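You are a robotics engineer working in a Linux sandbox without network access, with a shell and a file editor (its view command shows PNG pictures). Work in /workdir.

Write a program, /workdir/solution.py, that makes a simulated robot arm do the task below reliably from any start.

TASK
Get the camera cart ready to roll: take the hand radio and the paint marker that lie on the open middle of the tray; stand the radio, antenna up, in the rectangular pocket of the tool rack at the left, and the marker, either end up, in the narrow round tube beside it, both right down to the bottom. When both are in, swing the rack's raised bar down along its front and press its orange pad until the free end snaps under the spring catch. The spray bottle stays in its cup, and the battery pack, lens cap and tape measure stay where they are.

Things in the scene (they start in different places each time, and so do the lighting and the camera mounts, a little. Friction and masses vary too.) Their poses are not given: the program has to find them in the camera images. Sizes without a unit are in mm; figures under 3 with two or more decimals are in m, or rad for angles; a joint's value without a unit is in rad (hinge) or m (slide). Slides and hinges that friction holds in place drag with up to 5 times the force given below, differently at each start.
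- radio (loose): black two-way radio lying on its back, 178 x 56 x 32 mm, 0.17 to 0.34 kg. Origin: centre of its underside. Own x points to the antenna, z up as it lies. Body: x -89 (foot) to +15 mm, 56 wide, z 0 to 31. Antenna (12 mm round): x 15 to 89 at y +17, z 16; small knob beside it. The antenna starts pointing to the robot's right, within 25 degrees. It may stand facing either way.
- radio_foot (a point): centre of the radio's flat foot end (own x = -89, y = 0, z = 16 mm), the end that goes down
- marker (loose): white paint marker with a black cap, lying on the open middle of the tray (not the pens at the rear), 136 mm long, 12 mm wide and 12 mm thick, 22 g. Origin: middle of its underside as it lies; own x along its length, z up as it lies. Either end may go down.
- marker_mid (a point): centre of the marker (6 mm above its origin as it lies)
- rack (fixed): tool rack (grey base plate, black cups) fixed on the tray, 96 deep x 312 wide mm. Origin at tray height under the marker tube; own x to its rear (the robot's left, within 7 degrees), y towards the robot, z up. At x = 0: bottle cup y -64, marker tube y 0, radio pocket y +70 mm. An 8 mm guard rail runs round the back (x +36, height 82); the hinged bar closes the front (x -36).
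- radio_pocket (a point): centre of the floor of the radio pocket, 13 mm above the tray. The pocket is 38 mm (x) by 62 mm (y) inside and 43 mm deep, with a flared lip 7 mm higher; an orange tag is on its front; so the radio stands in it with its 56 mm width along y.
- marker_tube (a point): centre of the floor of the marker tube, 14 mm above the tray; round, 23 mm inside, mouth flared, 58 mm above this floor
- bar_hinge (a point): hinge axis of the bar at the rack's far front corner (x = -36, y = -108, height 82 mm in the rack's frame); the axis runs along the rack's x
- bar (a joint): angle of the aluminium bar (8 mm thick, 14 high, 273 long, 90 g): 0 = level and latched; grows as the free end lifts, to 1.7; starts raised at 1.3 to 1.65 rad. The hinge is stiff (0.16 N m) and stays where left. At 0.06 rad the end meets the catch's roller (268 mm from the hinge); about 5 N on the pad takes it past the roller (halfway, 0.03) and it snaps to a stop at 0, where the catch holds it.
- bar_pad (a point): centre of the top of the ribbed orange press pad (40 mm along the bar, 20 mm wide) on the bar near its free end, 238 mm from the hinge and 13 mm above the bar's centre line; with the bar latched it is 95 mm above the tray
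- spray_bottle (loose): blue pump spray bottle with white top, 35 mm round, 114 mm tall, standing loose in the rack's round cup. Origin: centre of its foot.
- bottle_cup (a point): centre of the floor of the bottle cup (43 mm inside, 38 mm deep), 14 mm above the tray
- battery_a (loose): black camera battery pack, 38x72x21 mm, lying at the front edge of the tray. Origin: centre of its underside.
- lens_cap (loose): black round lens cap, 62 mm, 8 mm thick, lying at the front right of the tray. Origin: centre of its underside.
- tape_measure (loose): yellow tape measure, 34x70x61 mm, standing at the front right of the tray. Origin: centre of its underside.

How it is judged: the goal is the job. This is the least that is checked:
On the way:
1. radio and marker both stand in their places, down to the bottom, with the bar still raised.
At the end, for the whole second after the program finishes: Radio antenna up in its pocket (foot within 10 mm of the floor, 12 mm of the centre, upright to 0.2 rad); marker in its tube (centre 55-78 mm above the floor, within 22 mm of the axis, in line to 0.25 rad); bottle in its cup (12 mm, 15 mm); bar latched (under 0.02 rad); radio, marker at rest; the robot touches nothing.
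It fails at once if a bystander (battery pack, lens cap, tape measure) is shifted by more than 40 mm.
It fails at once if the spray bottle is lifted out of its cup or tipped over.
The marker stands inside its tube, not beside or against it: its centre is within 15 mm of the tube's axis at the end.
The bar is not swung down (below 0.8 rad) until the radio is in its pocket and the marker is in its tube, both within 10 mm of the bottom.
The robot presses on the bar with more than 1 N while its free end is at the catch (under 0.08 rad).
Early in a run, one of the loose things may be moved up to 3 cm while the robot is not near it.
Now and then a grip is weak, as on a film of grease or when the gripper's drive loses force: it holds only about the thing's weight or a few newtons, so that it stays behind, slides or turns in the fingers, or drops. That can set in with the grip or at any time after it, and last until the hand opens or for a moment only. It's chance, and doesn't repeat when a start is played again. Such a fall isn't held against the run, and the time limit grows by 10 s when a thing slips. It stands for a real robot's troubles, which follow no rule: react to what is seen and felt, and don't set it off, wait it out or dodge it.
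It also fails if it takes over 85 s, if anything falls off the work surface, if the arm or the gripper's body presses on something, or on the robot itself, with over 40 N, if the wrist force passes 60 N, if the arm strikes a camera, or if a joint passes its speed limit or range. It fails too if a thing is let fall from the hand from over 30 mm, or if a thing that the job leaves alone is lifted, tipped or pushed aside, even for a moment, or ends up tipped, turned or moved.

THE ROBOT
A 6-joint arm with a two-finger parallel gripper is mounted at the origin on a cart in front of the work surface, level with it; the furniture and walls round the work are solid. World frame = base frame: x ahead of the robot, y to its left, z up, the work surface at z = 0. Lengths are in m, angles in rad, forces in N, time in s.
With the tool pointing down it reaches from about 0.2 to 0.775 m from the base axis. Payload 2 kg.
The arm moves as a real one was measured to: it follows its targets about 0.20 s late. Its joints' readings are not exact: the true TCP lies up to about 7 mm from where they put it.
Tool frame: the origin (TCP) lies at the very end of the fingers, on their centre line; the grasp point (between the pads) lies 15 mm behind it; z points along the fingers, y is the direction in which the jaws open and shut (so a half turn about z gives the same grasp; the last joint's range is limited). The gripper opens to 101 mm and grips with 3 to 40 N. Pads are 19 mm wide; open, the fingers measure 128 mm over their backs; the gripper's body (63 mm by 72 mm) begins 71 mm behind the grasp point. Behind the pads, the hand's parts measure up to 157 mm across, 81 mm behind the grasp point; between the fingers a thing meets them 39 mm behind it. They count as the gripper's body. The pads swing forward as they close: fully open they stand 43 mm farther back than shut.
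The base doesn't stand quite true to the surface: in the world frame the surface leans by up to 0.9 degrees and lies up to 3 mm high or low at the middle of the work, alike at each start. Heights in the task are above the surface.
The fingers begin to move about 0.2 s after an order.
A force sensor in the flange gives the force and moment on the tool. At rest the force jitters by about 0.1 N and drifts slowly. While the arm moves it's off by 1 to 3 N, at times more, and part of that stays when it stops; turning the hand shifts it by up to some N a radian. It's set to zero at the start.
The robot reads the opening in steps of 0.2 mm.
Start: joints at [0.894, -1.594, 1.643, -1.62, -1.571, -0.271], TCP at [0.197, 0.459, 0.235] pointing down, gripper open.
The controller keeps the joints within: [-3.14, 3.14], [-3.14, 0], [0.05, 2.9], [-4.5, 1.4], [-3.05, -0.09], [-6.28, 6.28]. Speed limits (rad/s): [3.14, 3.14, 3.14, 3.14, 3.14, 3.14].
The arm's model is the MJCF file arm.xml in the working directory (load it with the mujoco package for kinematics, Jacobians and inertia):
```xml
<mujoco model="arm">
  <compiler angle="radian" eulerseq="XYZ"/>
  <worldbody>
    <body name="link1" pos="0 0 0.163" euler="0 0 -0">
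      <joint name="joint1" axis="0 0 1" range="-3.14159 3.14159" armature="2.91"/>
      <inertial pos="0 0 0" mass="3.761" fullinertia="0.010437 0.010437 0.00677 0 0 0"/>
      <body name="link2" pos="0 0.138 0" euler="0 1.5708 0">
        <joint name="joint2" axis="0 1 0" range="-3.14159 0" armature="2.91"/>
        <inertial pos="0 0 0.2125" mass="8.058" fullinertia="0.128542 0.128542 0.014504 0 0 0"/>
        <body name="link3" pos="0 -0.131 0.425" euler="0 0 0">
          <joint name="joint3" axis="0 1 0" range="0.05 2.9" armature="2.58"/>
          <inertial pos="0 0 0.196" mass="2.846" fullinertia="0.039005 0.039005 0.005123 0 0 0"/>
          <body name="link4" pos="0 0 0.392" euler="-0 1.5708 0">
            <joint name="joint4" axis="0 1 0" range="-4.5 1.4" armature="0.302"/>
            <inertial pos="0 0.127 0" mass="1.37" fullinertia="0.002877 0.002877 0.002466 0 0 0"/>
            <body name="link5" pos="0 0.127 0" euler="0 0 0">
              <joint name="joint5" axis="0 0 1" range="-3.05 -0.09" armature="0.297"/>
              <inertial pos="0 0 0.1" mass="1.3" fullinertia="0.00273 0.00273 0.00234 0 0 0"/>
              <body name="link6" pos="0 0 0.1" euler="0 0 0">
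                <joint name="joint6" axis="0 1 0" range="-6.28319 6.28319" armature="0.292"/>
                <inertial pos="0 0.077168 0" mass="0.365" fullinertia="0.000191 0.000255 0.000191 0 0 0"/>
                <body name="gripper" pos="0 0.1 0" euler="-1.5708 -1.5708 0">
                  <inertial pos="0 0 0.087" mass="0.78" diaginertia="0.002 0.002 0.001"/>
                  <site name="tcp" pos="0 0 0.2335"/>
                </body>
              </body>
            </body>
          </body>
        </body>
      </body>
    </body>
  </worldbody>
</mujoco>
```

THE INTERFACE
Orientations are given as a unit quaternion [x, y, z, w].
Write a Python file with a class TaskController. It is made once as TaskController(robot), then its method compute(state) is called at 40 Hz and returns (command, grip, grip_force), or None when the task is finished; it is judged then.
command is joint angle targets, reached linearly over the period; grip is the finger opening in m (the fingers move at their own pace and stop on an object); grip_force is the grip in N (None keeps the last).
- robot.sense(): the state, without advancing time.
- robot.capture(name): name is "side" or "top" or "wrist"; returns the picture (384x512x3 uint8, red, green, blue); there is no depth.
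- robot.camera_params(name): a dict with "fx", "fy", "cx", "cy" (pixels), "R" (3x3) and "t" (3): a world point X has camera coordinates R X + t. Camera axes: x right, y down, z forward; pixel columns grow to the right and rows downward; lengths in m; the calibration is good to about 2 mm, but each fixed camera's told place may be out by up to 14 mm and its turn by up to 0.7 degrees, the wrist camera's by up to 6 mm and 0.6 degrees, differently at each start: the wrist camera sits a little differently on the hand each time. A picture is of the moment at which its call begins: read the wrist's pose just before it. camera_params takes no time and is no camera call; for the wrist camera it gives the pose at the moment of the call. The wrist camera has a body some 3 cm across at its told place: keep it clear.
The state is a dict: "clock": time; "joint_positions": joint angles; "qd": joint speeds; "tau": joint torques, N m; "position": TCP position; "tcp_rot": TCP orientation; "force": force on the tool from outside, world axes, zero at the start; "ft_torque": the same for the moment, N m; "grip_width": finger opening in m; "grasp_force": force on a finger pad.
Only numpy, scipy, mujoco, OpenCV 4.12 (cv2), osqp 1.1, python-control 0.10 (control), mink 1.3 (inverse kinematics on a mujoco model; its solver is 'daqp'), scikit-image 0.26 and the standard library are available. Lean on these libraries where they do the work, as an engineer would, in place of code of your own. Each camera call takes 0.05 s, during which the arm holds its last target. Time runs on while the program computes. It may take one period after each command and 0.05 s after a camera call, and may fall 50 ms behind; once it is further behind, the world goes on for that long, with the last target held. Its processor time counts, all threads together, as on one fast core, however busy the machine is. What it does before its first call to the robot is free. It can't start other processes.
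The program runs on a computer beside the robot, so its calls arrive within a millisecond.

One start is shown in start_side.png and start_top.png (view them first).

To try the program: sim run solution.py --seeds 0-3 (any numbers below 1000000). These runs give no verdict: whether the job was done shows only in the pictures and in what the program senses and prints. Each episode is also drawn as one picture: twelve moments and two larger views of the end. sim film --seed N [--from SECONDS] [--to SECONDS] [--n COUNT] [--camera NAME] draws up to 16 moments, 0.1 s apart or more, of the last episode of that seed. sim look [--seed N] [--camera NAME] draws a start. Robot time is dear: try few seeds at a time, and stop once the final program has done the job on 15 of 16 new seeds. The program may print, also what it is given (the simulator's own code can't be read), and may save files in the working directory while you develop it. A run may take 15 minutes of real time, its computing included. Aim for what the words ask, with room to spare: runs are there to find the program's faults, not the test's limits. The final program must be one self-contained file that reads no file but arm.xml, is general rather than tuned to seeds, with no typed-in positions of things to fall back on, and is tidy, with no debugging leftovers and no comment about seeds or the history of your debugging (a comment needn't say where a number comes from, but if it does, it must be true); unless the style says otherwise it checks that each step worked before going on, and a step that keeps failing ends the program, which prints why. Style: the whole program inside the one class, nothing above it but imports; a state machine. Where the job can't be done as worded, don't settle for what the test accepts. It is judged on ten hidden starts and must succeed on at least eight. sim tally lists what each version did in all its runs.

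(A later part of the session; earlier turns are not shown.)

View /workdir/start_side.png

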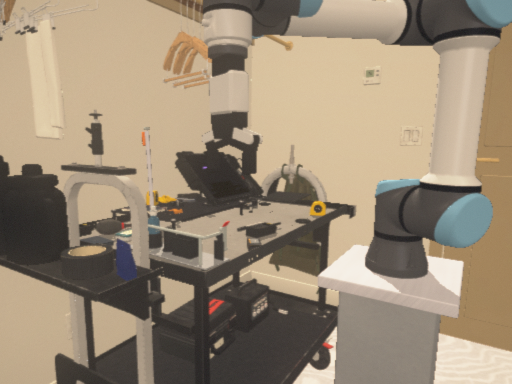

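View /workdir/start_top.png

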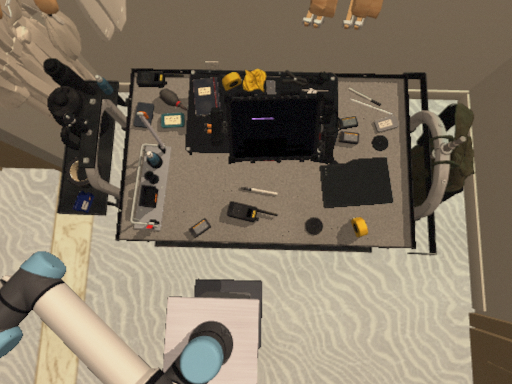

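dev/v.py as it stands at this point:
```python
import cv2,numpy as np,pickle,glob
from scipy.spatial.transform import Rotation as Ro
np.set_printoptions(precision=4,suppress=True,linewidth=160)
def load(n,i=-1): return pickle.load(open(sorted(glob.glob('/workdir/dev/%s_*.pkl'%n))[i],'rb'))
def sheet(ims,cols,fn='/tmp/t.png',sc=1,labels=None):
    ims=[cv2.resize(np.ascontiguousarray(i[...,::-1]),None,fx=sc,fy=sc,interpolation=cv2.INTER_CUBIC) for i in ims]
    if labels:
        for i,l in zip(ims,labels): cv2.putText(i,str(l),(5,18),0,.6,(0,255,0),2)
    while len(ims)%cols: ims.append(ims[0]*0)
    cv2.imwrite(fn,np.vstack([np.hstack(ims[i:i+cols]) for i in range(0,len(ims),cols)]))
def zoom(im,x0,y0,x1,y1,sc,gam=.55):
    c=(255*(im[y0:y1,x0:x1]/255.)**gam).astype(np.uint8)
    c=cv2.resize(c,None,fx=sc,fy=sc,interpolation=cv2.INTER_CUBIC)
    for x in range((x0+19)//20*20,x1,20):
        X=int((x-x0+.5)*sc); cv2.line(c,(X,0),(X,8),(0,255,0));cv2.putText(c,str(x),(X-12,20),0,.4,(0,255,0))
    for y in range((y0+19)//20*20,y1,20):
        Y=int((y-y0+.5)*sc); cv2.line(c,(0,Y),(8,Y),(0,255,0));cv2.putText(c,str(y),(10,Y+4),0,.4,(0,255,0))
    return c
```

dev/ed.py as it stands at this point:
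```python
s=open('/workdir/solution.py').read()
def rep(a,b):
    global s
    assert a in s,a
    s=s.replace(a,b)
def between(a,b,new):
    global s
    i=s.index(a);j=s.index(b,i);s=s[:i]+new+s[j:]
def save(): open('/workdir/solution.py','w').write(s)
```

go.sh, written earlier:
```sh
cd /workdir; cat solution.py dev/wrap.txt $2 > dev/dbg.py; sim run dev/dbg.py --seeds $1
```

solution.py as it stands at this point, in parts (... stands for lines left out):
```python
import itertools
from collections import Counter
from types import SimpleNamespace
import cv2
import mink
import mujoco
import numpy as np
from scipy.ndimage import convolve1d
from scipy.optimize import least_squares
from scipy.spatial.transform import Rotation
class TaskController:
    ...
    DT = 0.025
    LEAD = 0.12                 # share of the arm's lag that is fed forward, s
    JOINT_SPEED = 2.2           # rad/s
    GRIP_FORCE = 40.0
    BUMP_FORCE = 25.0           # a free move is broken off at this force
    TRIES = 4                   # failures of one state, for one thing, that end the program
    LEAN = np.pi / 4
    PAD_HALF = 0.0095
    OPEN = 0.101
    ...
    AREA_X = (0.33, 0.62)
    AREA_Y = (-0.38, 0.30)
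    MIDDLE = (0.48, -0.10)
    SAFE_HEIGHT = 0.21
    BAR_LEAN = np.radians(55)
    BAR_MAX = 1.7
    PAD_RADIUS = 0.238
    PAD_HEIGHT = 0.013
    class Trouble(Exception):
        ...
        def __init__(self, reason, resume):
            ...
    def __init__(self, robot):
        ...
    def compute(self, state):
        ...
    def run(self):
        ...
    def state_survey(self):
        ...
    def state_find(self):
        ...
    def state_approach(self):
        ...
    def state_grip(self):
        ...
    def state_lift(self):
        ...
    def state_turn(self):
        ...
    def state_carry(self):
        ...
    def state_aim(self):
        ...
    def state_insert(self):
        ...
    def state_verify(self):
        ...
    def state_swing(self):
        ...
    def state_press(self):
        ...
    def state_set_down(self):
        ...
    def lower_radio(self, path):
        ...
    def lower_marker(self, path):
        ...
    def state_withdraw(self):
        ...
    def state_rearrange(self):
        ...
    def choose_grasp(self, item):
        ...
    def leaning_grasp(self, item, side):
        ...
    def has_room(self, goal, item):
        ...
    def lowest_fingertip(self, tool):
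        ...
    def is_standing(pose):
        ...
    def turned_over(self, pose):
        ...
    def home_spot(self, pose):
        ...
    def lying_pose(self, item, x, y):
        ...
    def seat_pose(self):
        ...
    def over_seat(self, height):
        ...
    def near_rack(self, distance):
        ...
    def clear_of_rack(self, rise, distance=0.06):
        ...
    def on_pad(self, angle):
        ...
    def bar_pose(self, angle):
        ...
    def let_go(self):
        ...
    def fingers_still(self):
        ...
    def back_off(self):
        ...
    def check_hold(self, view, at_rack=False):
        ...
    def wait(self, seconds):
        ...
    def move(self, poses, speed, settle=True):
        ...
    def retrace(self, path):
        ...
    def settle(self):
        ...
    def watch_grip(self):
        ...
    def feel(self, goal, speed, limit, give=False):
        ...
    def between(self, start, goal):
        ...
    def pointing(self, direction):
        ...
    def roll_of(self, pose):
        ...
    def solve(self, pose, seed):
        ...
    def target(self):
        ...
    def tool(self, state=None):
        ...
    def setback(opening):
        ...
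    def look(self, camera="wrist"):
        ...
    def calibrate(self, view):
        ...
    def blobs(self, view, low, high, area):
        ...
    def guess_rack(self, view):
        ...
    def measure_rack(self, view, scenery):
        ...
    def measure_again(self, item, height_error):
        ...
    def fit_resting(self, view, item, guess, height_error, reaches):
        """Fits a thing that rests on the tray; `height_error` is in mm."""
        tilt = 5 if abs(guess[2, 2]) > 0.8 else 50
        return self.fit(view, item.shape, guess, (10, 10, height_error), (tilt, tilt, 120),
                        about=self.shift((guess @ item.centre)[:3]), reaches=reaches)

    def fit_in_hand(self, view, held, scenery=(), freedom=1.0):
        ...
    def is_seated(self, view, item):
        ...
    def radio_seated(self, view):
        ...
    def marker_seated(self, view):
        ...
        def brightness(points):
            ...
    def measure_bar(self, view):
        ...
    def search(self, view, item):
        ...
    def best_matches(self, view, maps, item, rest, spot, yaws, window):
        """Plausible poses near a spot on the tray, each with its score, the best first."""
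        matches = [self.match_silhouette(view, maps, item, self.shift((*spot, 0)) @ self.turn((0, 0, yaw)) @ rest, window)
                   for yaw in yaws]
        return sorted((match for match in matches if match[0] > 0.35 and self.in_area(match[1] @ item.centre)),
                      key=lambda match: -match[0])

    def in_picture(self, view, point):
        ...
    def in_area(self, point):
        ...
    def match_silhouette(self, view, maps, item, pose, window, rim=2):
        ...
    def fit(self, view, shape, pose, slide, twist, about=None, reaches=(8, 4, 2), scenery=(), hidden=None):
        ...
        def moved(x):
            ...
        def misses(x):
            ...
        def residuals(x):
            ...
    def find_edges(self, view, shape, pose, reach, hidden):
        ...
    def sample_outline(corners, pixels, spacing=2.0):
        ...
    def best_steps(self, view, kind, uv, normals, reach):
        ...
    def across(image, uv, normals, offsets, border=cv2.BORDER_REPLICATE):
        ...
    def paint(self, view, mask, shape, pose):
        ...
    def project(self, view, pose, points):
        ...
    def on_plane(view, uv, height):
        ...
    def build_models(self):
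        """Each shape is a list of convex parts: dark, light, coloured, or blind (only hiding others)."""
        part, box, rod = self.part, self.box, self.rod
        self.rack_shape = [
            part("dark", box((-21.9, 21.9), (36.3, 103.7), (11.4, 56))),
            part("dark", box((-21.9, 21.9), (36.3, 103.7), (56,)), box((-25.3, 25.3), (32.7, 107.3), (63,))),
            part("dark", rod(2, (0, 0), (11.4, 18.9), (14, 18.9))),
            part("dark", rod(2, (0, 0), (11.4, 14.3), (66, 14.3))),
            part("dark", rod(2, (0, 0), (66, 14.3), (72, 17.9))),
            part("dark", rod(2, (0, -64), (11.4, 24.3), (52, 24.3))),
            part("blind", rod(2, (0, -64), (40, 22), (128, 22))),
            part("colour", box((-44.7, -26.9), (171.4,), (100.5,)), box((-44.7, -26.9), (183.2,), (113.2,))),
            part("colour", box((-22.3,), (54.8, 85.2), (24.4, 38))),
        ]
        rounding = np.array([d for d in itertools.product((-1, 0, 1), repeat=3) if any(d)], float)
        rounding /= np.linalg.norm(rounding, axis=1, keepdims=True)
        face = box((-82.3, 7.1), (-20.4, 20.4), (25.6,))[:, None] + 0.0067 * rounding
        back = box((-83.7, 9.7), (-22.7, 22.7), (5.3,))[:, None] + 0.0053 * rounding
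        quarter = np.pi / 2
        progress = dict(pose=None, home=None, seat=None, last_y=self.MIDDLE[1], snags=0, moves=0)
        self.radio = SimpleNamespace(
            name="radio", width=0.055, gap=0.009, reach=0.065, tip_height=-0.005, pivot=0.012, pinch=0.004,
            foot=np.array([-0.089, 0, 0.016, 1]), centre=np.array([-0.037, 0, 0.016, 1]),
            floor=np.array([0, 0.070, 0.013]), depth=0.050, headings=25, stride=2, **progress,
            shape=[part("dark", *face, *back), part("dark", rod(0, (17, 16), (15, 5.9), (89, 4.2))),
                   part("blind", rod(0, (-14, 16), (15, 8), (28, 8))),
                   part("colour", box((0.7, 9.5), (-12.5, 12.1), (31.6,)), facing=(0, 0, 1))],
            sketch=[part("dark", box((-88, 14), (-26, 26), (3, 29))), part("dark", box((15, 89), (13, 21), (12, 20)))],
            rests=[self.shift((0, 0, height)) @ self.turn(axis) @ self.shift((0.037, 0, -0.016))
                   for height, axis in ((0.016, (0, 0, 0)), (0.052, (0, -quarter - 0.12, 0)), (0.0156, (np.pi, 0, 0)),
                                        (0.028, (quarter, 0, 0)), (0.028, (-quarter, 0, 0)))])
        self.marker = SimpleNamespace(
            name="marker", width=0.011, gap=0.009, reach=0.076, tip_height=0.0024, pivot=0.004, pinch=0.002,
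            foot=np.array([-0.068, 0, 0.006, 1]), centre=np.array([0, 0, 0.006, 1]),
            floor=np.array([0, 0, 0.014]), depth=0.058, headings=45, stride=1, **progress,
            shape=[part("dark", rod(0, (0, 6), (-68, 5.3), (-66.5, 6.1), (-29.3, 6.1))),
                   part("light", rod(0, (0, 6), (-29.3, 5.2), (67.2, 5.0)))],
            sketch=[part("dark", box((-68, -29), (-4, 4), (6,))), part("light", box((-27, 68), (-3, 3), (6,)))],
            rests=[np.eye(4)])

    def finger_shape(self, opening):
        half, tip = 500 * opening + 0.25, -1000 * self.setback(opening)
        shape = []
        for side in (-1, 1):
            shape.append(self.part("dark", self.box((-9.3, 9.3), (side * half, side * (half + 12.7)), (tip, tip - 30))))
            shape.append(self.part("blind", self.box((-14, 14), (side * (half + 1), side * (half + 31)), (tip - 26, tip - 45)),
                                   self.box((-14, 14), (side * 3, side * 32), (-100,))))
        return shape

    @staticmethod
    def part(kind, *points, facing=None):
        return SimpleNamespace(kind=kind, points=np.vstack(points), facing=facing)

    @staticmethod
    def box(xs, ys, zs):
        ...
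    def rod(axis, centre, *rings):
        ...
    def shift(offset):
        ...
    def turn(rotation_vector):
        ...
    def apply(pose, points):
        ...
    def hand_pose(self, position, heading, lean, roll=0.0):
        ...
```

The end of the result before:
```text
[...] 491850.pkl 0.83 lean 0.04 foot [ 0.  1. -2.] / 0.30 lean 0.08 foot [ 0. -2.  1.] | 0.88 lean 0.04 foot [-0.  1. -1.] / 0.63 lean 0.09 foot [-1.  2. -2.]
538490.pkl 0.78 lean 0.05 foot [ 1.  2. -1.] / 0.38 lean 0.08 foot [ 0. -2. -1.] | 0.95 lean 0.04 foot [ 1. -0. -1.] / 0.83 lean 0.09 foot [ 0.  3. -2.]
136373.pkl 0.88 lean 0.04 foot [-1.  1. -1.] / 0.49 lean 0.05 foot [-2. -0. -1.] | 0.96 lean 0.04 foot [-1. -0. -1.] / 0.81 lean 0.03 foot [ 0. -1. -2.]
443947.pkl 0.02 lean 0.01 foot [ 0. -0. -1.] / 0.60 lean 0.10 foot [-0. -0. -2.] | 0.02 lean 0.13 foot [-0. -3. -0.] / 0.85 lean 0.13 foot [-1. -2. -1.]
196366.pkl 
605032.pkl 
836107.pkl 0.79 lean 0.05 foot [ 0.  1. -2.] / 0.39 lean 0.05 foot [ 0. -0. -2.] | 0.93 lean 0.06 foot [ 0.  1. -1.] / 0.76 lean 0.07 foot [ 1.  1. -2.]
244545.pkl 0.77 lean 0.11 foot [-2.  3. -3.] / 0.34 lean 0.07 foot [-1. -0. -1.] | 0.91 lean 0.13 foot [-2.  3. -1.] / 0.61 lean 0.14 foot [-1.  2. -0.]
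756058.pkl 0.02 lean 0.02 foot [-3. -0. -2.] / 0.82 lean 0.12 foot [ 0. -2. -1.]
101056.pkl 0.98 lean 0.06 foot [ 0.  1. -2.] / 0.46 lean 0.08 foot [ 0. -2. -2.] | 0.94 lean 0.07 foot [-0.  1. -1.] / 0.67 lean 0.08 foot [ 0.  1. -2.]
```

```bash
cd /workdir; sed -n 1,520p solution.py; awk 'length>120{print FILENAME": "FNR": "length}' solution.py; python -m pyflakes solution.py 2>&1 | head
```

```text
import itertools
from collections import Counter
from types import SimpleNamespace

import cv2
import mink
import mujoco
import numpy as np
from scipy.ndimage import convolve1d
from scipy.optimize import least_squares
from scipy.spatial.transform import Rotation


class TaskController:
    """Stands the radio and the marker in the tool rack, then latches the rack's bar.

    A lying thing is gripped with the hand leaning 45 degrees along it, so half a turn of
    the last joint stands it upright. Poses come from fitting the outlines of convex
    models to edges in the wrist camera's pictures. Each state is a generator that yields
    once per control period and returns the name of the next state.

    Poses are 4x4 matrices in metres; model dimensions are written in millimetres.
    """

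    DT = 0.025
    LEAD = 0.12                 # share of the arm's lag that is fed forward, s
    JOINT_SPEED = 2.2           # rad/s
    GRIP_FORCE = 40.0
    BUMP_FORCE = 25.0           # a free move is broken off at this force
    TRIES = 4                   # failures of one state, for one thing, that end the program
    LEAN = np.pi / 4
    PAD_HALF = 0.0095
    OPEN = 0.101
    # The part of the work surface that is searched and that the hand may use.
    AREA_X = (0.33, 0.62)
    AREA_Y = (-0.38, 0.30)
    MIDDLE = (0.48, -0.10)
    SAFE_HEIGHT = 0.21
    BAR_LEAN = np.radians(55)
    BAR_MAX = 1.7
    PAD_RADIUS = 0.238
    PAD_HEIGHT = 0.013

    class Trouble(Exception):
        """A step did not work; `resume` names the state that deals with it."""

        def __init__(self, reason, resume):
            super().__init__(reason)
            self.resume = resume

    def __init__(self, robot):
        cv2.setNumThreads(1)
        self.config = mink.Configuration(mujoco.MjModel.from_xml_path("arm.xml"))
        self.tcp_task = mink.FrameTask("tcp", "site", position_cost=1.0, orientation_cost=0.5)
        self.joint_range = self.config.model.jnt_range
        self.build_models()
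        self.robot = robot
        self.state = None
        self.q = None
        self.grip = self.OPEN
        self.grip_force = self.GRIP_FORCE
        self.mount = np.eye(4)      # correction of the wrist camera's told pose
        self.rack = None
        self.todo = [self.radio, self.marker]
        self.item = self.radio
        self.grasp = None           # planned pose of the tool in the thing's frame
        self.span = 0.0             # the thing's size between the pads
        self.leaning = True         # False for a pinch from above
        self.held = None            # pose of the gripped thing in the tool frame
        self.first_held = None      # that pose at the moment of gripping ...
        self.first_seen = None      # ... and as the camera saw it then
        self.mind_grip = True       # whether a slack grip breaks off a move
        self.aimed = False          # whether this grip has brought the thing over its place
        self.contact = None         # tool pose at the latest contact that was felt
        self.bar_angle = self.BAR_MAX
        self.machine = self.run()

    def compute(self, state):
        self.state = state
        if self.q is None:
            self.q = np.array(state["joint_positions"])
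        try:
            next(self.machine)
        except StopIteration:
            return None
        return self.q, self.grip, self.grip_force

    def run(self):
        failures = Counter()
        name = "survey"
        while name != "done":
            try:
                name = yield from getattr(self, "state_" + name)()
            except self.Trouble as trouble:
                print(f"{self.state['clock']:.1f} s, {name}: {trouble}")
                failures[name, self.item.name] += 1
                if trouble.resume is None or failures[name, self.item.name] >= self.TRIES:
                    print(f"Stopped in step '{name}': {trouble}")
                    return
                name = trouble.resume
        print("Done: radio and marker are in the rack and the bar is latched.")

    # ------------------------------------------------------------------ states

    def state_survey(self):
        """Finds the rack, and calibrates the wrist camera on the fingertips."""
        top = self.look("top")
        tabs = [self.on_plane(top, uv, 0.107) for uv in self.blobs(top, -7, 5, 5)]
        tabs = [p for p in tabs if self.AREA_X[0] - 0.05 < p[0] < self.MIDDLE[0] and 0 < p[1] < 0.35]
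        if not tabs:
            raise self.Trouble("the rack's red catch is not in the top picture", "survey")
        tab = min(tabs, key=lambda p: p[0])
        self.grip = 0.05
        stand = self.hand_pose((tab[0] + 0.12, tab[1] - 0.13, 0.14), np.pi / 2, self.LEAN)
        via = self.hand_pose((tab[0] - 0.04, tab[1] - 0.02, 0.22), np.pi / 2, self.LEAN / 2)
        yield from self.move([via, stand] if self.tool()[0, 3] < via[0, 3] else [stand], 0.45)
        view = self.look()
        self.calibrate(view)
        view = self.look()
        guess = self.guess_rack(view)
        found = self.fit(view, self.rack_shape, guess, (20, 20, 5), (10, 10, 100), reaches=(10, 5, 3, 2))
        if found.support < 0.6:
            raise self.Trouble("the rack does not match its model", "survey")
        self.rack = found.pose
        return "find"

    def state_find(self):
        """Looks over the tray for the thing in turn."""
        item = self.item
        way_out = [self.clear_of_rack(0.02)] if self.near_rack(0.12) else []
        for y in sorted((-0.20, -0.02, -0.30), key=lambda y: abs(y + 0.05 - item.last_y)):
            lookout = self.hand_pose((self.MIDDLE[0] - 0.02, y, self.SAFE_HEIGHT), np.pi / 2, 0.5)
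            self.grip = self.OPEN
            yield from self.move(way_out + [lookout], 0.45)
            way_out = []
            found = self.search(self.look(), item)
            if found:
                item.pose = found.pose
                item.last_y = found.pose[1, 3]
                return "approach"
        raise self.Trouble(f"the {item.name} is not to be seen on the tray", "verify" if item.seat is not None else "find")

    def state_approach(self):
        """Brings the open hand over the thing and measures it again from close by."""
        item = self.item
        self.choose_grasp(item)
        self.grip = self.span + 2 * item.gap
        ready = self.shift((0, 0, 0.02)) @ item.pose @ self.grasp @ self.shift((0, 0, -0.05))
        path = [ready]
        if self.is_standing(item.pose) and self.tool()[2, 3] > ready[2, 3] + 0.03:
            path.insert(0, ready @ self.shift((0, 0, (self.SAFE_HEIGHT - ready[2, 3]) / ready[2, 2])))
        yield from self.move(path, 0.35)
        item.pose = self.measure_again(item, 1.5)
        if self.is_standing(item.pose):
            self.choose_grasp(item)
        return "grip"

    def state_grip(self):
        """Goes down round the thing, feeling for the tray if it lies flat, and closes the fingers."""
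        item = self.item
        goal = item.pose @ self.grasp
        flat = abs(item.pose[2, 2]) > 0.8
        tray = (item.pose @ item.centre)[2] - item.centre[2]
        drop = self.lowest_fingertip(goal) - tray if flat else 0.0
        yield from self.move([self.shift((0, 0, 0.013 - drop)) @ goal], 0.15)
        touched = yield from self.feel(self.shift((0, 0, -drop - 0.007 * flat)) @ goal, 0.011, 3.0)
        error = self.lowest_fingertip(self.contact) - tray if touched else 0.0
        if touched and (error > 0.007 or not flat):
            item.gap = max(item.gap - 0.003, 0.004)
            yield from self.back_off()
            raise self.Trouble(f"the fingers met something beside the {item.name}", "find")
        item.pose = self.shift((0, 0, error)) @ item.pose
        yield from self.move([item.pose @ self.grasp], 0.05)
        try:
            item.pose = self.measure_again(item, 0.3 if touched else 2)
        except self.Trouble:
            yield from self.back_off()
            raise
        yield from self.move([item.pose @ self.grasp], 0.05)
        self.grip, self.grip_force = self.span - 0.010, self.GRIP_FORCE
        yield from self.fingers_still()
        if abs(self.state["grip_width"] - self.span + 0.002) > 0.003:
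            raise self.Trouble(f"the fingers missed the {item.name}", "withdraw")
        self.held = np.linalg.inv(self.tool()) @ item.pose
        self.held[1, 3] -= (self.held @ item.centre)[1]
        self.first_held, self.aimed = self.held, False
        self.first_seen = self.fit_in_hand(self.look(), self.held).pose
        return "lift" if self.leaning else "rearrange"

    def state_lift(self):
        yield from self.move([self.shift((0, 0, 0.025)) @ self.target()], 0.15, settle=False)
        yield from self.wait(0.15)
        self.check_hold(self.look())
        return "turn"

    def state_turn(self):
        """Stands the thing upright, low over the open tray."""
        item = self.item
        upright = self.seat_pose()
        upright[:3, 3] += np.r_[self.home_spot(item.home), item.home[2, 3] + 0.028] - (upright @ item.foot)[:3]
        goal = upright @ np.linalg.inv(self.held)
        raised = self.target()
        raised[2, 3] = max(raised[2, 3], goal[2, 3] - 0.035)
        yield from self.move([raised, goal], 0.25, settle=False)
        yield from self.wait(0.25)
        self.check_hold(self.look())
        return "carry"

    def state_carry(self):
        """Brings the thing over its place, rising only just before the rack."""
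        item = self.item
        item.seat = self.seat_pose()
        before = self.shift(-self.rack[:3, 0] * 0.085)
        hover = self.over_seat(item.depth + 0.014)
        low = self.shift(-self.rack[:3, 0] * 0.04) @ before @ self.over_seat(0.017)
        yield from self.move([low, before @ hover, hover], 0.22, settle=False)
        return "aim"

    def state_aim(self):
        """Measures the rack and the thing in the hand in one picture."""
        self.aimed = True
        yield from self.settle()
        view = self.look()
        self.measure_rack(view, [(self.item.shape, view.tool @ self.held)])
        self.check_hold(view, at_rack=True)
        return "insert"

    def state_insert(self):
        item = self.item
        aligned = self.over_seat(item.depth + 0.008)
        aligned[2, 3] = min(aligned[2, 3], self.target()[2, 3])
        yield from self.move([aligned], 0.05)
        blocked = yield from self.feel(self.over_seat(0.006), 0.035, 7.0, give=True)
        if not blocked:
            yield from self.feel(self.shift((0, 0, -0.011)) @ self.target(), 0.010, 4.0, give=True)
        height = (np.linalg.inv(self.rack) @ self.tool() @ self.held @ item.foot)[2] - item.floor[2]
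        if height > 0.020 and not self.is_seated(self.look(), item):
            yield from self.move([self.shift((0, 0, item.depth + 0.014 - height)) @ self.target()], 0.08)
            item.snags += 1
            raise self.Trouble(f"the {item.name} caught {height * 1000:.0f} mm above the floor",
                               "aim" if item.snags % 2 else "set_down")
        yield from self.let_go()
        return "verify"

    def state_verify(self):
        """Checks that everything put away so far stands at the bottom of its place."""
        lookout = self.rack @ self.hand_pose(self.item.floor + (-0.04, 0, 0.115), 0, self.LEAN, np.pi)
        self.grip = min(self.grip, self.span + 0.03)
        way_in = [] if self.near_rack(0.1) else [self.shift(-self.rack[:3, 0] * 0.1 + (0, 0, 0.06)) @ lookout]
        yield from self.move(way_in + [lookout], 0.25)
        view = self.look()
        if not self.is_seated(view, self.radio):
            self.todo = [self.radio] + [item for item in self.todo if item is not self.radio]
            self.item = self.radio
            raise self.Trouble("the radio is not standing in its pocket", "find")
        if self.item is self.marker and not self.is_seated(view, self.marker):
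            raise self.Trouble("the marker is not standing in its tube", "find")
        self.todo.remove(self.item)
        if not self.todo:
            return "swing"
        self.item = self.todo[0]
        return "find"

    def state_swing(self):
        """Pushes the bar down by its pad with the shut fingers, to just above the catch."""
        self.grip = 0.0
        start = self.bar_angle + 0.04
        aside = self.shift(-self.rack[:3, 0] * 0.06)
        yield from self.move([self.clear_of_rack(0.0), aside @ self.on_pad(start)], 0.35, settle=False)
        yield from self.move([self.on_pad(start)], 0.15)
        yield from self.move([self.on_pad(angle) for angle in np.linspace(start, 0.11, 24)], 0.15)
        return "press"

    def state_press(self):
        """Presses the bar past the roller, feels for the stop, and looks where the pad is."""
        stopped = yield from self.feel(self.on_pad(0.015), 0.015, 20.0)
        if not stopped:
            yield from self.feel(self.shift((0, 0, -0.009)) @ self.target(), 0.008, 7.0)
        raised = self.shift((0, 0, 0.02)) @ self.target()
        yield from self.move([raised, raised @ self.shift((0, 0, -0.06))], 0.15)
        self.bar_angle = self.measure_bar(self.look())
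        if self.bar_angle > 0.02:
            self.bar_angle = min(self.bar_angle + 0.1, self.BAR_MAX)
            raise self.Trouble("the bar is not latched", "swing")
        return "done"

    # ------------------------------------------------------------------ recovery states

    def state_set_down(self):
        """Puts a badly held thing back on the tray, so that it can be gripped afresh."""
        item = self.item
        self.mind_grip = False
        path = []
        if self.near_rack(0.07):
            path = [self.shift((0, 0, 0.03)) @ self.target(), self.clear_of_rack(0.03, 0.12)]
        rest = item.pose
        if path or self.tool()[2, 3] > (rest @ self.grasp)[2, 3] + 0.035:
            rest = yield from (self.lower_marker(path) if item is self.marker else self.lower_radio(path))
        yield from self.feel(self.shift((0, 0, -0.002)) @ rest @ np.linalg.inv(self.held), 0.016, 7.0)
        yield from self.let_go()
        yield from self.back_off()
        item.pose = rest
        return "approach"

    def lower_radio(self, path):
        """Brings the radio down level, since it stands poorly on its foot; returns where it will lie."""
        rest = self.radio.pose
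        if self.is_standing(rest):
            rest = self.radio.home if self.grasp[2, 2] < 0 else self.turned_over(self.radio.home)
        goal = rest @ np.linalg.inv(self.held)
        if self.roll_of(self.tool()) > self.roll_of(goal) + 0.5:
            path = path + [self.shift((0, 0, 0.085)) @ goal]
        yield from self.move(path + [self.shift((0, 0, 0.028)) @ goal], 0.22)
        return rest

    def lower_marker(self, path):
        """Brings the marker down level, however it has turned in the fingers; returns where it will lie."""
        rest = self.lying_pose(self.marker, *self.MIDDLE)
        goal = rest @ np.linalg.inv(self.held)
        yield from self.move(path + [self.shift((0, 0, 0.10)) @ goal], 0.22)
        if self.fit_in_hand(self.look(), self.first_seen).support > 0.5:
            yield from self.move([self.shift((0, 0, 0.015)) @ goal], 0.15)
        elif (yield from self.feel(self.shift((0, 0, 0.008)) @ goal, 0.022, 3.0)):
            # One end is on the tray: lightly held and drawn backwards, the marker lies down.
            self.grip_force = 5.0
            back = self.shift((0, -1.3 * (self.contact[2, 3] - goal[2, 3]), 0))
            yield from self.move([self.shift((0, 0, 0.008)) @ back @ goal], 0.08)
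            rest = back @ rest
        return rest

    def state_withdraw(self):
        """Takes the empty hand away from a thing that it has lost."""
        self.item.last_y = self.tool()[1, 3]
        at_rack = self.item.seat is not None and (self.aimed or self.near_rack(0.03))
        yield from self.let_go()
        yield from self.back_off()
        return "verify" if at_rack else "find"

    def state_rearrange(self):
        """Moves a thing pinched from above to where the leaning grasp has room."""
        item = self.item
        self.mind_grip = False
        place = item.home if item.home is not None else self.lying_pose(item, *self.home_spot(item.pose))
        centre = (place @ item.centre)[:3]
        centre[2] = (item.pose @ item.centre)[2]
        yaw = np.angle(complex(*place[:2, 0]) / complex(*item.pose[:2, 0]))
        lifted = self.shift((0, 0, 0.026)) @ self.target()
        moved = self.shift(centre - (item.pose @ item.centre)[:3]) @ lifted
        pivot = self.shift(centre + (0, 0, 0.026))
        turned = pivot @ self.turn((0, 0, yaw)) @ np.linalg.inv(pivot) @ moved
        path = [lifted, moved, turned]
        if self.span < item.width:
            # A radio on its side is leaned towards the robot, so that it goes flat when let go.
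            axis = place[:3, 0] * -np.sign(place[1, 0])
            path.append(pivot @ self.turn(0.65 * axis) @ np.linalg.inv(pivot) @ turned)
        yield from self.move(path, 0.2)
        yield from self.feel(self.shift((0, 0, -0.032)) @ self.target(), 0.02, 5.0)
        yield from self.let_go()
        yield from self.back_off()
        item.last_y = centre[1]
        item.moves += 1
        if item.moves >= self.TRIES:
            raise self.Trouble(f"the {item.name} will not lie where it can be gripped", None)
        return "find"

    # ------------------------------------------------------------------ handling

    def choose_grasp(self, item):
        """Chooses the leaning grasp if there is room for it, or else a pinch from above."""
        self.span, self.leaning = item.width, True
        for side in (1, -1):
            self.grasp = self.leaning_grasp(item, side)
            goal = item.pose @ self.grasp
            if goal[2, 2] < -0.45 and goal[1, 2] > 0.45 and self.has_room(goal, item):
                if item.home is None:
                    item.home = item.pose if item.pose[2, 2] > 0.8 else self.lying_pose(item, *self.home_spot(item.pose))
                return
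        self.leaning = False
        if not self.is_standing(item.pose):
            flat = abs(item.pose[2, 2]) > 0.7
            self.span = item.width if flat else 2 * item.centre[2]
            tips = (item.pose @ item.centre)[:3] - (0, 0, item.centre[2] - item.pinch if flat else 0.002)
            for sign in (-1, 1):
                heading = np.arctan2(sign * item.pose[1, 0], sign * item.pose[0, 0])
                goal = self.hand_pose(tips, heading, 0) @ self.shift((0, 0, self.setback(self.span)))
                if self.has_room(goal, item):
                    self.grasp = np.linalg.inv(item.pose) @ goal
                    return
        raise self.Trouble(f"there is no room to grip the {item.name} where it is", None)

    def leaning_grasp(self, item, side):
        """The fingers point at the foot, coming from the thing's top (side 1) or its back (-1)."""
        tips = self.shift(item.foot[:3] + (item.reach, 0, side * item.tip_height))
        hand = self.hand_pose((0, 0, 0), np.pi, self.LEAN)
        if side < 0:
            hand = self.turn((np.pi, 0, 0)) @ hand
        return tips @ hand @ self.shift((0, 0, self.setback(item.width)))

    def has_room(self, goal, item):
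        """Whether the open hand at this pose is clear of the rack and of what stands behind the work area."""
        opening = self.span + 2 * item.gap
        half, tip = 500 * opening, -1000 * self.setback(opening)
        points = self.apply(goal, np.vstack([
            self.box((-10, 10), (-half - 14, half + 14), (tip,)),
            self.box((-14, 14), (-half - 31, 0, half + 31), (tip - 35, -90)),
            self.box((-36, 36), (-36, 0, 36), (-90, -150, -230, -330)),
            self.box((95,), (-30, 5), (-155, -190))]))
        x, y, z = points.T
        blocked = (y < 0.12) & (x > self.AREA_X[1] + 0.7 * np.maximum(z - 0.09, 0))
        x, y, z = self.apply(np.linalg.inv(self.rack), points).T
        blocked |= (x > -0.052) & (z < 0.015)
        blocked |= (x > -0.03) & (z < 0.20)
        blocked |= (x > -0.052) & (((y > 0.14) & (z < 0.12)) | ((y < -0.02) & (z < 0.37)))
        return not blocked.any()

    def lowest_fingertip(self, tool):
        corners = self.box((-1000 * self.PAD_HALF, 1000 * self.PAD_HALF), (0,), (-1000 * self.setback(self.grip),))
        return self.apply(tool, corners)[:, 2].min()

    @staticmethod
    def is_standing(pose):
        return pose[2, 0] > 0.7

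    def turned_over(self, pose):
        """The pose after half a turn about the thing's length."""
        centre = self.item.centre[:3]
        return pose @ self.shift(centre) @ self.turn((np.pi, 0, 0)) @ self.shift(-centre)

    def home_spot(self, pose):
        """The point of the open middle that is nearest to a thing with this pose."""
        return np.clip((pose @ self.item.centre)[:2], np.subtract(self.MIDDLE, (0.04, 0.09)),
                       np.add(self.MIDDLE, (0.04, 0.06)))

    def lying_pose(self, item, x, y):
        """The thing flat on the tray with its foot towards the rack."""
        tray = item.home[2, 3] if item.home is not None else self.rack[2, 3]
        return self.shift((x, y, tray)) @ self.turn((0, 0, -np.pi / 2)) @ self.shift((-item.centre[0], 0, 0))

    def seat_pose(self):
        """The held thing's pose at the bottom of its place, turned so that the hand leans out over the tray."""
        upright = self.turn((0, 0, 0 if self.grasp[2, 2] < 0 else np.pi)) @ self.turn((0, -np.pi / 2, 0))
        return self.rack @ self.shift(self.item.floor) @ upright @ self.shift(-self.item.foot[:3])

    def over_seat(self, height):
        """The tool pose that holds the thing's foot this high over the floor of its place."""
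        return self.shift(self.rack[:3, 2] * height) @ self.seat_pose() @ np.linalg.inv(self.held)

    def near_rack(self, distance):
        return (np.linalg.inv(self.rack) @ self.tool())[0, 3] > -distance

    def clear_of_rack(self, rise, distance=0.06):
        return self.shift(-self.rack[:3, 0] * distance + (0, 0, rise)) @ self.target()

    def on_pad(self, angle):
        """The tool pose at which the shut fingers' lower edge rests on the bar's pad."""
        along = self.PAD_RADIUS - 0.005 * np.sin(2 * min(angle, np.pi / 2))
        edge = self.bar_pose(angle) @ (0, along, self.PAD_HEIGHT + 0.013 * np.sin(angle), 1)
        return self.rack @ self.hand_pose(edge[:3], 0, self.BAR_LEAN, np.pi) @ self.shift((-self.PAD_HALF, 0, 0))

    def bar_pose(self, angle):
        return self.shift((-0.036, -0.108, 0.082)) @ self.turn((angle, 0, 0))

    def let_go(self):
        self.held, self.mind_grip = None, True
        self.grip, self.grip_force = self.span + 0.016, self.GRIP_FORCE
        yield from self.fingers_still()

    def fingers_still(self):
        yield from self.wait(0.25)
        widths = []
        while len(widths) < 5 or (np.ptp(widths[-4:]) > 0.0003 and len(widths) < 60):
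            widths.append(self.state["grip_width"])
            yield

    def back_off(self):
        yield from self.move([self.target() @ self.shift((0, 0, -0.06))], 0.2)

    def check_hold(self, view, at_rack=False):
        """Updates the thing's pose in the hand; a clear change means that the grip is weak.

        In front of the black rack little of the outline shows, so there the earlier pose is
        kept if it still fits. A thing that has only slid downwards can still be put in.
        """
        item = self.item
        scenery = [(self.rack_shape, self.rack)] if at_rack else []
        last_seen = self.held @ np.linalg.inv(self.first_held) @ self.first_seen
        if at_rack and self.fit_in_hand(view, last_seen, scenery, freedom=0.25).support > 0.6:
            return
        for slide in (0, 0.006, 0.012, 0.018, 0.024) if at_rack else (0,):
            guess = self.first_seen @ self.shift((-slide, 0, 0))
            found = self.fit_in_hand(view, guess, scenery)
            if found.support > 0.4 and np.linalg.norm((found.pose - guess) @ item.foot) < 0.007:
                self.held = found.pose @ np.linalg.inv(self.first_seen) @ self.first_held
                return
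        raise self.Trouble(f"the {item.name} has slipped in the fingers", "set_down")

    # ------------------------------------------------------------------ motion

    def wait(self, seconds):
        for _ in range(round(seconds / self.DT)):
            yield

    def move(self, poses, speed, settle=True):
        """Moves through the poses on straight lines, with rounded corners."""
        knots, times = [self.q], [0.0]
        last = self.target()
        for pose in poses:
            for step in self.between(last, pose):
                q = self.solve(step, knots[-1])
                span = max(np.linalg.norm(step[:3, 3] - last[:3, 3]) / speed,
                           np.abs(q - knots[-1]).max() / self.JOINT_SPEED, 1e-4)
                knots.append(q)
                times.append(times[-1] + span)
                last = step
        ramp = np.hanning(2 * int(4 + 16 * min(speed, times[-1] / 2, 0.35)) + 1)
        margin = len(ramp) // 2 * self.DT
        clock = np.arange(-margin, times[-1] + margin + self.DT, self.DT)
        path = np.column_stack([np.interp(clock, times, joint) for joint in np.transpose(knots)])
        path = convolve1d(path, ramp / ramp.sum(), axis=0, mode="nearest")
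        path += self.LEAD * np.gradient(path, self.DT, axis=0)
solution.py: 141: 123
solution.py: 376: 121
solution.py: 784: 122
solution.py: 977: 127
```

```bash
cd /workdir/dev; python - <<'E'
from v import *
from scipy.optimize import least_squares
log,sh=load('p1');W={s['tag']:s for s in sh if s['cam']=='wrist'};W['top']=sh[0];W['side']=sh[1]
def proj(k,X):
    cp=W[k]['cp'];Y=cp['R']@X+cp['t']
    if k not in('top','side'):Y=Ro.from_rotvec([0,.0039,.003]).apply(Y)+[0,.0049,.0029]
    return Y[:2]/Y[2]*cp['fx']+[cp['cx'],cp['cy']]
for n,o in dict(corner=dict(i=(199.5,80.5),j=(316,78.5),g=(438.5,128.5),h=(462.5,138),f=(427.5,237)),
 cornertop=dict(i=(195.5,54),j=(315,52),g=(466,124),h=(497,124)),
 lug=dict(i=(270,78),j=(383,76),g=(440.5,211),h=(493,232)),screw=dict(i=(250,69),j=(367,67),g=(452.5,187),h=(500,197)),screw2=dict(i=(274,68),j=(392,65.5),g=(454,215.5)),
 screen=dict(i=(219,55),j=(340,53),g=(472.5,150)),screw5=dict(i=(371,62.5),j=(489,60))).items():
    r=least_squares(lambda X:np.concatenate([proj(k,X)-u for k,u in o.items()]),[.6,-.1,.05]);print(n,r.x,abs(r.fun).max().round(1))
def plane(k,u,v,z):
    return least_squares(lambda X:proj(k,np.r_[X,z])-(u,v),[.6,0]).x
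print(plane('i',444,58,.08),plane('i',470,82,.05),plane('i',470,82,.0))
sheet([zoom(W['top']['im'],200,70,360,190,5,.4),zoom(W['side']['im'],150,130,310,250,5,.4)],2)
for z,x in((.1,.65),(.15,.7),(.2,.75),(.25,.8)):print(proj('side',np.array([x,-.05,z])),proj('top',np.array([x,-.05,z])))
E
```

View /tmp/t.png

```text
corner [ 0.6092 -0.0469  0.1018] 1.7
cornertop [ 0.6261 -0.0451  0.1164] 3.9
lug [ 0.6162 -0.1205  0.0932] 1.7
screw [ 0.6186 -0.0989  0.1063] 1.7
screw2 [ 0.6196 -0.1239  0.1076] 1.7
screen [ 0.6269 -0.0686  0.1186] 1.3
screw5 [ 0.6268 -0.2234  0.1067] 1.4
[ 0.6475 -0.3157] [ 0.6353 -0.3642] [ 0.6626 -0.4016]
[219.2173 199.2708] [228.0583 157.0593]
[207.4468 184.7951] [226.6688 139.145 ]
[195.9722 170.6832] [225.1939 120.1299]
[184.7824 156.9216] [223.6256  99.9095]
```

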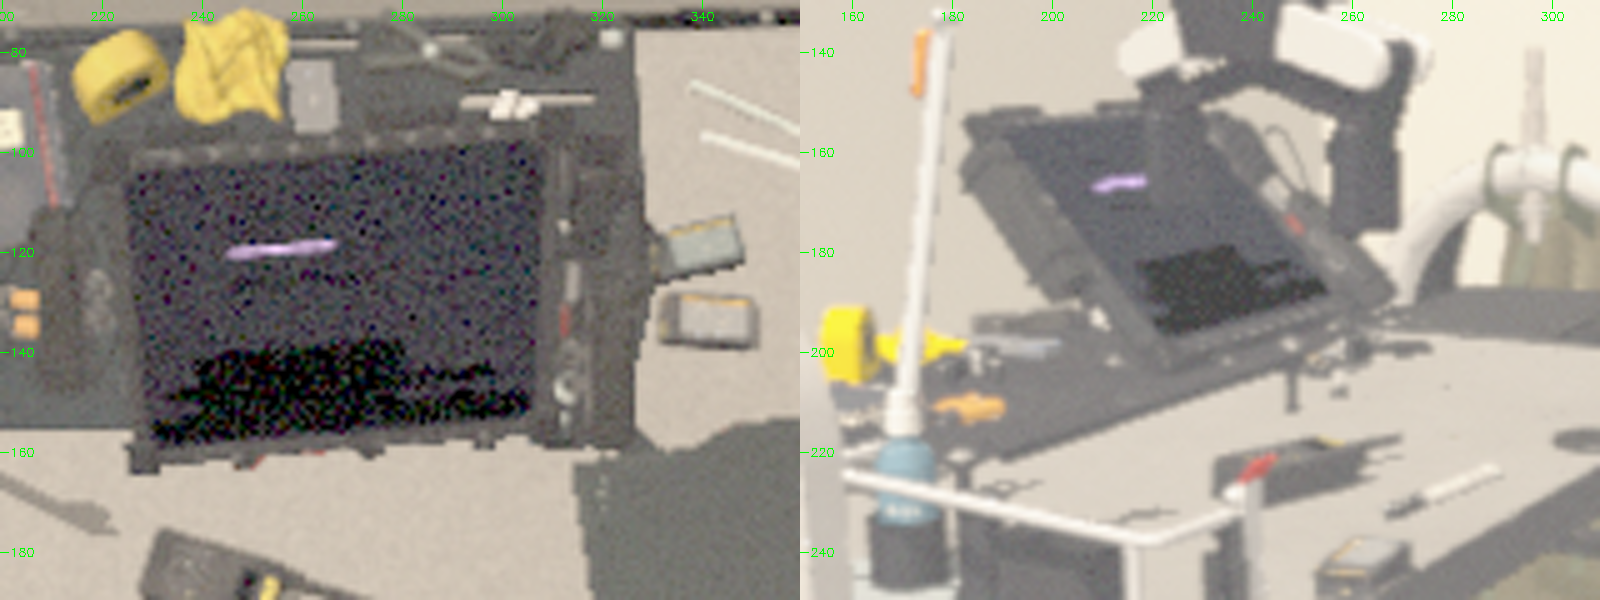

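```bash
cd /workdir/dev; python - <<'E'
from ed import *
rep("    # The part of the work surface that is searched and that the hand may use.\n","    # The part of the work surface that is searched, and the hand's limits over it.\n")
rep("    SAFE_HEIGHT = 0.21\n","    SAFE_HEIGHT = 0.21\n    HAND_X_MAX = 0.606          # beyond this the cart's monitor overhangs the tray\n")
rep('''        item = self.item
        self.choose_grasp(item)
        self.grip = self.span + 2 * item.gap
''','''        item = self.item
        if not self.choose_leaning_grasp(item):
            if self.is_far_back(item):
                return "draw"
            self.choose_pinch(item)
        self.grip = self.span + 2 * item.gap
''')
rep('''        if self.is_standing(item.pose):
            self.choose_grasp(item)
        return "grip"
''','''        if self.is_standing(item.pose) and not self.choose_leaning_grasp(item):
            raise self.Trouble("the radio stands where the hand cannot get at it", None)
        return "grip"
''')
between("    def choose_grasp(","    def leaning_grasp",'''    def choose_leaning_grasp(self, item):
        """Plans the leaning grasp, with the hand on the tray's side; False if there is no room."""
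        self.span, self.leaning = item.width, True
        for side in (1, -1):
            self.grasp = self.leaning_grasp(item, side)
            goal = item.pose @ self.grasp
            if goal[2, 2] < -0.45 and goal[1, 2] > 0.45 and self.has_room(goal, item):
                if item.home is None:
                    on_back = item.pose[2, 2] > 0.8
                    item.home = item.pose if on_back else self.lying_pose(item, *self.home_spot(item.pose))
                return True
        return False

    def choose_pinch(self, item):
        """Plans a grasp from straight above, across the middle of a lying thing."""
        flat = self.is_flat(item.pose)
        self.span, self.leaning = item.width if flat else 2 * item.centre[2], False
        tips = (item.pose @ item.centre)[:3] - (0, 0, item.centre[2] - item.pinch if flat else 0.002)
        for sign in () if self.is_standing(item.pose) else (-1, 1):
            heading = np.arctan2(sign * item.pose[1, 0], sign * item.pose[0, 0])
            goal = self.hand_pose(tips, heading, 0) @ self.shift((0, 0, self.setback(self.span)))
            if self.has_room(goal, item):
                self.grasp = np.linalg.inv(item.pose) @ goal
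                return
        raise self.Trouble(f"there is no room to grip the {item.name} where it is", None)

    def is_far_back(self, item):
        """Whether the thing lies along the monitor's edge, behind the open middle."""
        x, y = (item.pose @ item.centre)[:2]
        return self.is_flat(item.pose) and abs(item.pose[1, 0]) > 0.7 and x > self.MIDDLE[0] + 0.05 and y < 0.05

''')
rep("flat = abs(item.pose[2, 2]) > 0.8","flat = self.is_flat(item.pose)")
rep("tilt = 5 if abs(guess[2, 2]) > 0.8 else 50","tilt = 5 if self.is_flat(guess) else 50")
rep('''    @staticmethod
    def is_standing(''','''    @staticmethod
    def is_flat(pose):
        return abs(pose[2, 2]) > 0.8

    @staticmethod
    def is_standing(''')
rep("(-half - 31, 0, half + 31), (tip - 35, -90)),","(-half - 28, 0, half + 28), (tip - 37, tip - 53)),")
rep("(x > self.AREA_X[1] + 0.7 * np.maximum(z - 0.09, 0))","(x > self.HAND_X_MAX + np.maximum(z - 0.12, 0))")
rep('''    def state_rearrange(''','''    def state_draw(self):
        """Hooks the shut fingers behind a thing near the monitor and draws it towards the robot."""
        item = self.item
        self.count_move(item)
        centre = (item.pose @ item.centre)[:3]
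        away = np.r_[item.pose[:2, 1], 0] * np.sign(item.pose[0, 1])
        edge = centre + away * item.hook[0] + (0, 0, item.hook[1] - item.centre[2])
        hooked = self.hand_pose(edge, np.arctan2(away[1], away[0]), 0.7) @ self.shift((self.PAD_HALF, 0, 0))
        above = self.shift((0, 0, 2 * item.centre[2] + 0.008 - item.hook[1])) @ hooked
        self.grip = 0.0
        yield from self.move([self.shift((0, 0, 0.04) - 0.05 * away) @ above, above], 0.3)
        yield from self.feel(hooked, 0.018, 3.0)
        distance = (centre[0] - self.MIDDLE[0] - 0.035) / away[0] + 0.008
        yield from self.move([self.shift(-distance * away) @ self.target()], 0.05)
        yield from self.move([self.shift((0, 0, 0.06) + 0.008 * away) @ self.target()], 0.2, settle=False)
        return "find"

    def state_rearrange(''')
between("        item.moves += 1\n",'        return "find"',"")
rep('''        self.mind_grip = False
        place =''','''        self.mind_grip = False
        place =''')
rep('''        item.last_y = centre[1]
''','''        item.last_y = centre[1]
        self.count_move(item)
''')
rep('''    def let_go(''','''    def count_move(self, item):
        item.moves += 1
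        if item.moves > self.TRIES:
            raise self.Trouble(f"the {item.name} will not lie where it can be gripped", None)

    def let_go(''')
rep('''        raised[2, 3] = max(raised[2, 3], goal[2, 3] - 0.035)
''','''        raised[0, 3] = min(raised[0, 3], goal[0, 3])
        raised[2, 3] = max(raised[2, 3], goal[2, 3] - 0.035)
''')
rep('''        raise self.Trouble(f"the {item.name} is not to be seen on the tray", "verify" if item.seat is not None else "find")''',
'''        raise self.Trouble(f"the {item.name} is not to be seen on the tray", "find" if item.seat is None else "verify")''')
between("        quarter = np.pi / 2","    def finger_shape",'''        quarter = np.pi / 2
        progress = dict(pose=None, home=None, seat=None, last_y=self.MIDDLE[1], snags=0, moves=0)
        self.radio = SimpleNamespace(
            name="radio",
            foot=np.array([-0.089, 0, 0.016, 1]),       # the end that goes down
            centre=np.array([-0.037, 0, 0.016, 1]),
            floor=np.array([0, 0.070, 0.013]),          # of its place, in the rack's frame
            depth=0.050,                                # of its place, lip included
            width=0.055,
            gap=0.009,                                  # left on each side by the open fingers
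            reach=0.065,                                # leaning grasp: fingertips from the foot ...
            tip_height=-0.005,                          # ... and above the centre line
            pivot=0.012,                                # middle of the grip, behind the fingertips
            pinch=0.004,                                # pinch: fingertips above the tray
            hook=(0.048, 0.015),                        # drawing: finger edge behind the centre, and its height
            headings=25, stride=2,                      # headings searched, and the step of the first pass
            shape=[part("dark", *face, *back),
                   part("dark", rod(0, (17, 16), (15, 5.9), (89, 4.2))),
                   part("blind", rod(0, (-14, 16), (15, 8), (28, 8))),
                   part("colour", box((0.7, 9.5), (-12.5, 12.1), (31.6,)), facing=(0, 0, 1))],
            sketch=[part("dark", box((-88, 14), (-26, 26), (3, 29))), part("dark", box((15, 89), (13, 21), (12, 20)))],
            # On its back, on its slanted foot, on its face, on either side.
            rests=[self.shift((0, 0, height)) @ self.turn(axis) @ self.shift((0.037, 0, -0.016))
                   for height, axis in ((0.016, (0, 0, 0)), (0.052, (0, -quarter - 0.12, 0)), (0.0156, (np.pi, 0, 0)),
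                                        (0.028, (quarter, 0, 0)), (0.028, (-quarter, 0, 0)))],
            **progress)
        self.marker = SimpleNamespace(
            name="marker", foot=np.array([-0.068, 0, 0.006, 1]), centre=np.array([0, 0, 0.006, 1]),
            floor=np.array([0, 0, 0.014]), depth=0.058, width=0.011, gap=0.009, reach=0.076, tip_height=0.0024,
            pivot=0.004, pinch=0.002, hook=(0.021, -0.005), headings=45, stride=1,
            shape=[part("dark", rod(0, (0, 6), (-68, 5.3), (-66.5, 6.1), (-29.3, 6.1))),
                   part("light", rod(0, (0, 6), (-29.3, 5.2), (67.2, 5.0)))],
            sketch=[part("dark", box((-68, -29), (-4, 4), (6,))), part("light", box((-27, 68), (-3, 3), (6,)))],
            rests=[np.eye(4)], **progress)

''')
between("            shape.append(self.part(\"dark\", self.box((-9.3","        return shape",'''            finger = self.box((-9.3, 9.3), (side * half, side * (half + 12.7)), (tip, tip - 30))
            knuckle = self.box((-14, 14), (side * (half + 1), side * (half + 31)), (tip - 26, tip - 45))
            root = self.box((-14, 14), (side * 3, side * 32), (-100,))
            shape += [self.part("dark", finger), self.part("blind", knuckle, root)]
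''')
rep('''        matches = [self.match_silhouette(view, maps, item, self.shift((*spot, 0)) @ self.turn((0, 0, yaw)) @ rest, window)
                   for yaw in yaws]
''','''        poses = [self.shift((*spot, 0)) @ self.turn((0, 0, yaw)) @ rest for yaw in yaws]
        matches = [self.match_silhouette(view, maps, item, pose, window) for pose in poses]
''')
rep("    def state_lift(self):\n",'    def state_lift(self):\n        """Lifts the thing a little and checks that it has come along."""\n')
rep("    def state_insert(self):\n",'    def state_insert(self):\n        """Lowers the thing until it touches the floor of its place, and lets go."""\n')
save()
E
awk 'length>120{print FNR": "length}' ../solution.py; sed -i "s/'TMAX',84/'TMAX',104/" wrap.txt; mv r_*.pkl old; printf '\nTaskController.HAND_X_MAX=0.59\n' > x2.txt; sh go.sh 5 ; sh go.sh 7 dev/x2.txt
```

```text
seed 5: ran (51.75 s)
  peaks (forces smoothed over 0.04 s; joint_speed as a share of its limit): {'wrist_N': 15.24, 'joint_speed': 0.7}
  printed:
    Done: radio and marker are in the rack and the bar is latched.
    survey 0.0, find 2.0, approach 3.4, draw 3.4, find 9.1, approach 11.0, grip 12.2, lift 15.8, turn 16.4, carry 18.6, aim 20.5, insert 20.7, verify 24.1, find 25.0, approach 27.6, grip 28.6, lift 32.0, turn 32.7, carry 35.0, aim 37.2, insert 37.4, verify 41.1, swing 41.6, press 46.9
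    /workdir/dev/r_1799224447452.pkl
seed 5 drawn, picture: /workdir/pics/film_38_5.png
1 run
seed 7: ran (51.7 s, 0.3 s of it while the program computed)
  peaks (forces smoothed over 0.04 s; joint_speed as a share of its limit): {'wrist_N': 22.52, 'joint_speed': 0.71}
  printed:
    Done: radio and marker are in the rack and the bar is latched.
    survey 0.0, find 2.0, approach 3.4, grip 4.5, lift 7.9, turn 8.5, carry 10.7, aim 12.9, insert 13.2, verify 16.5, find 17.4, approach 20.0, draw 20.0, find 25.2, approach 27.0, grip 28.4, lift 31.8, turn 32.5, carry 34.8, aim 37.1, insert 37.3, verify 40.9, swing 41.5, press 46.9
    /workdir/dev/r_1799224556748.pkl
seed 7 drawn, picture: /workdir/pics/film_39_7.png
1 run
```

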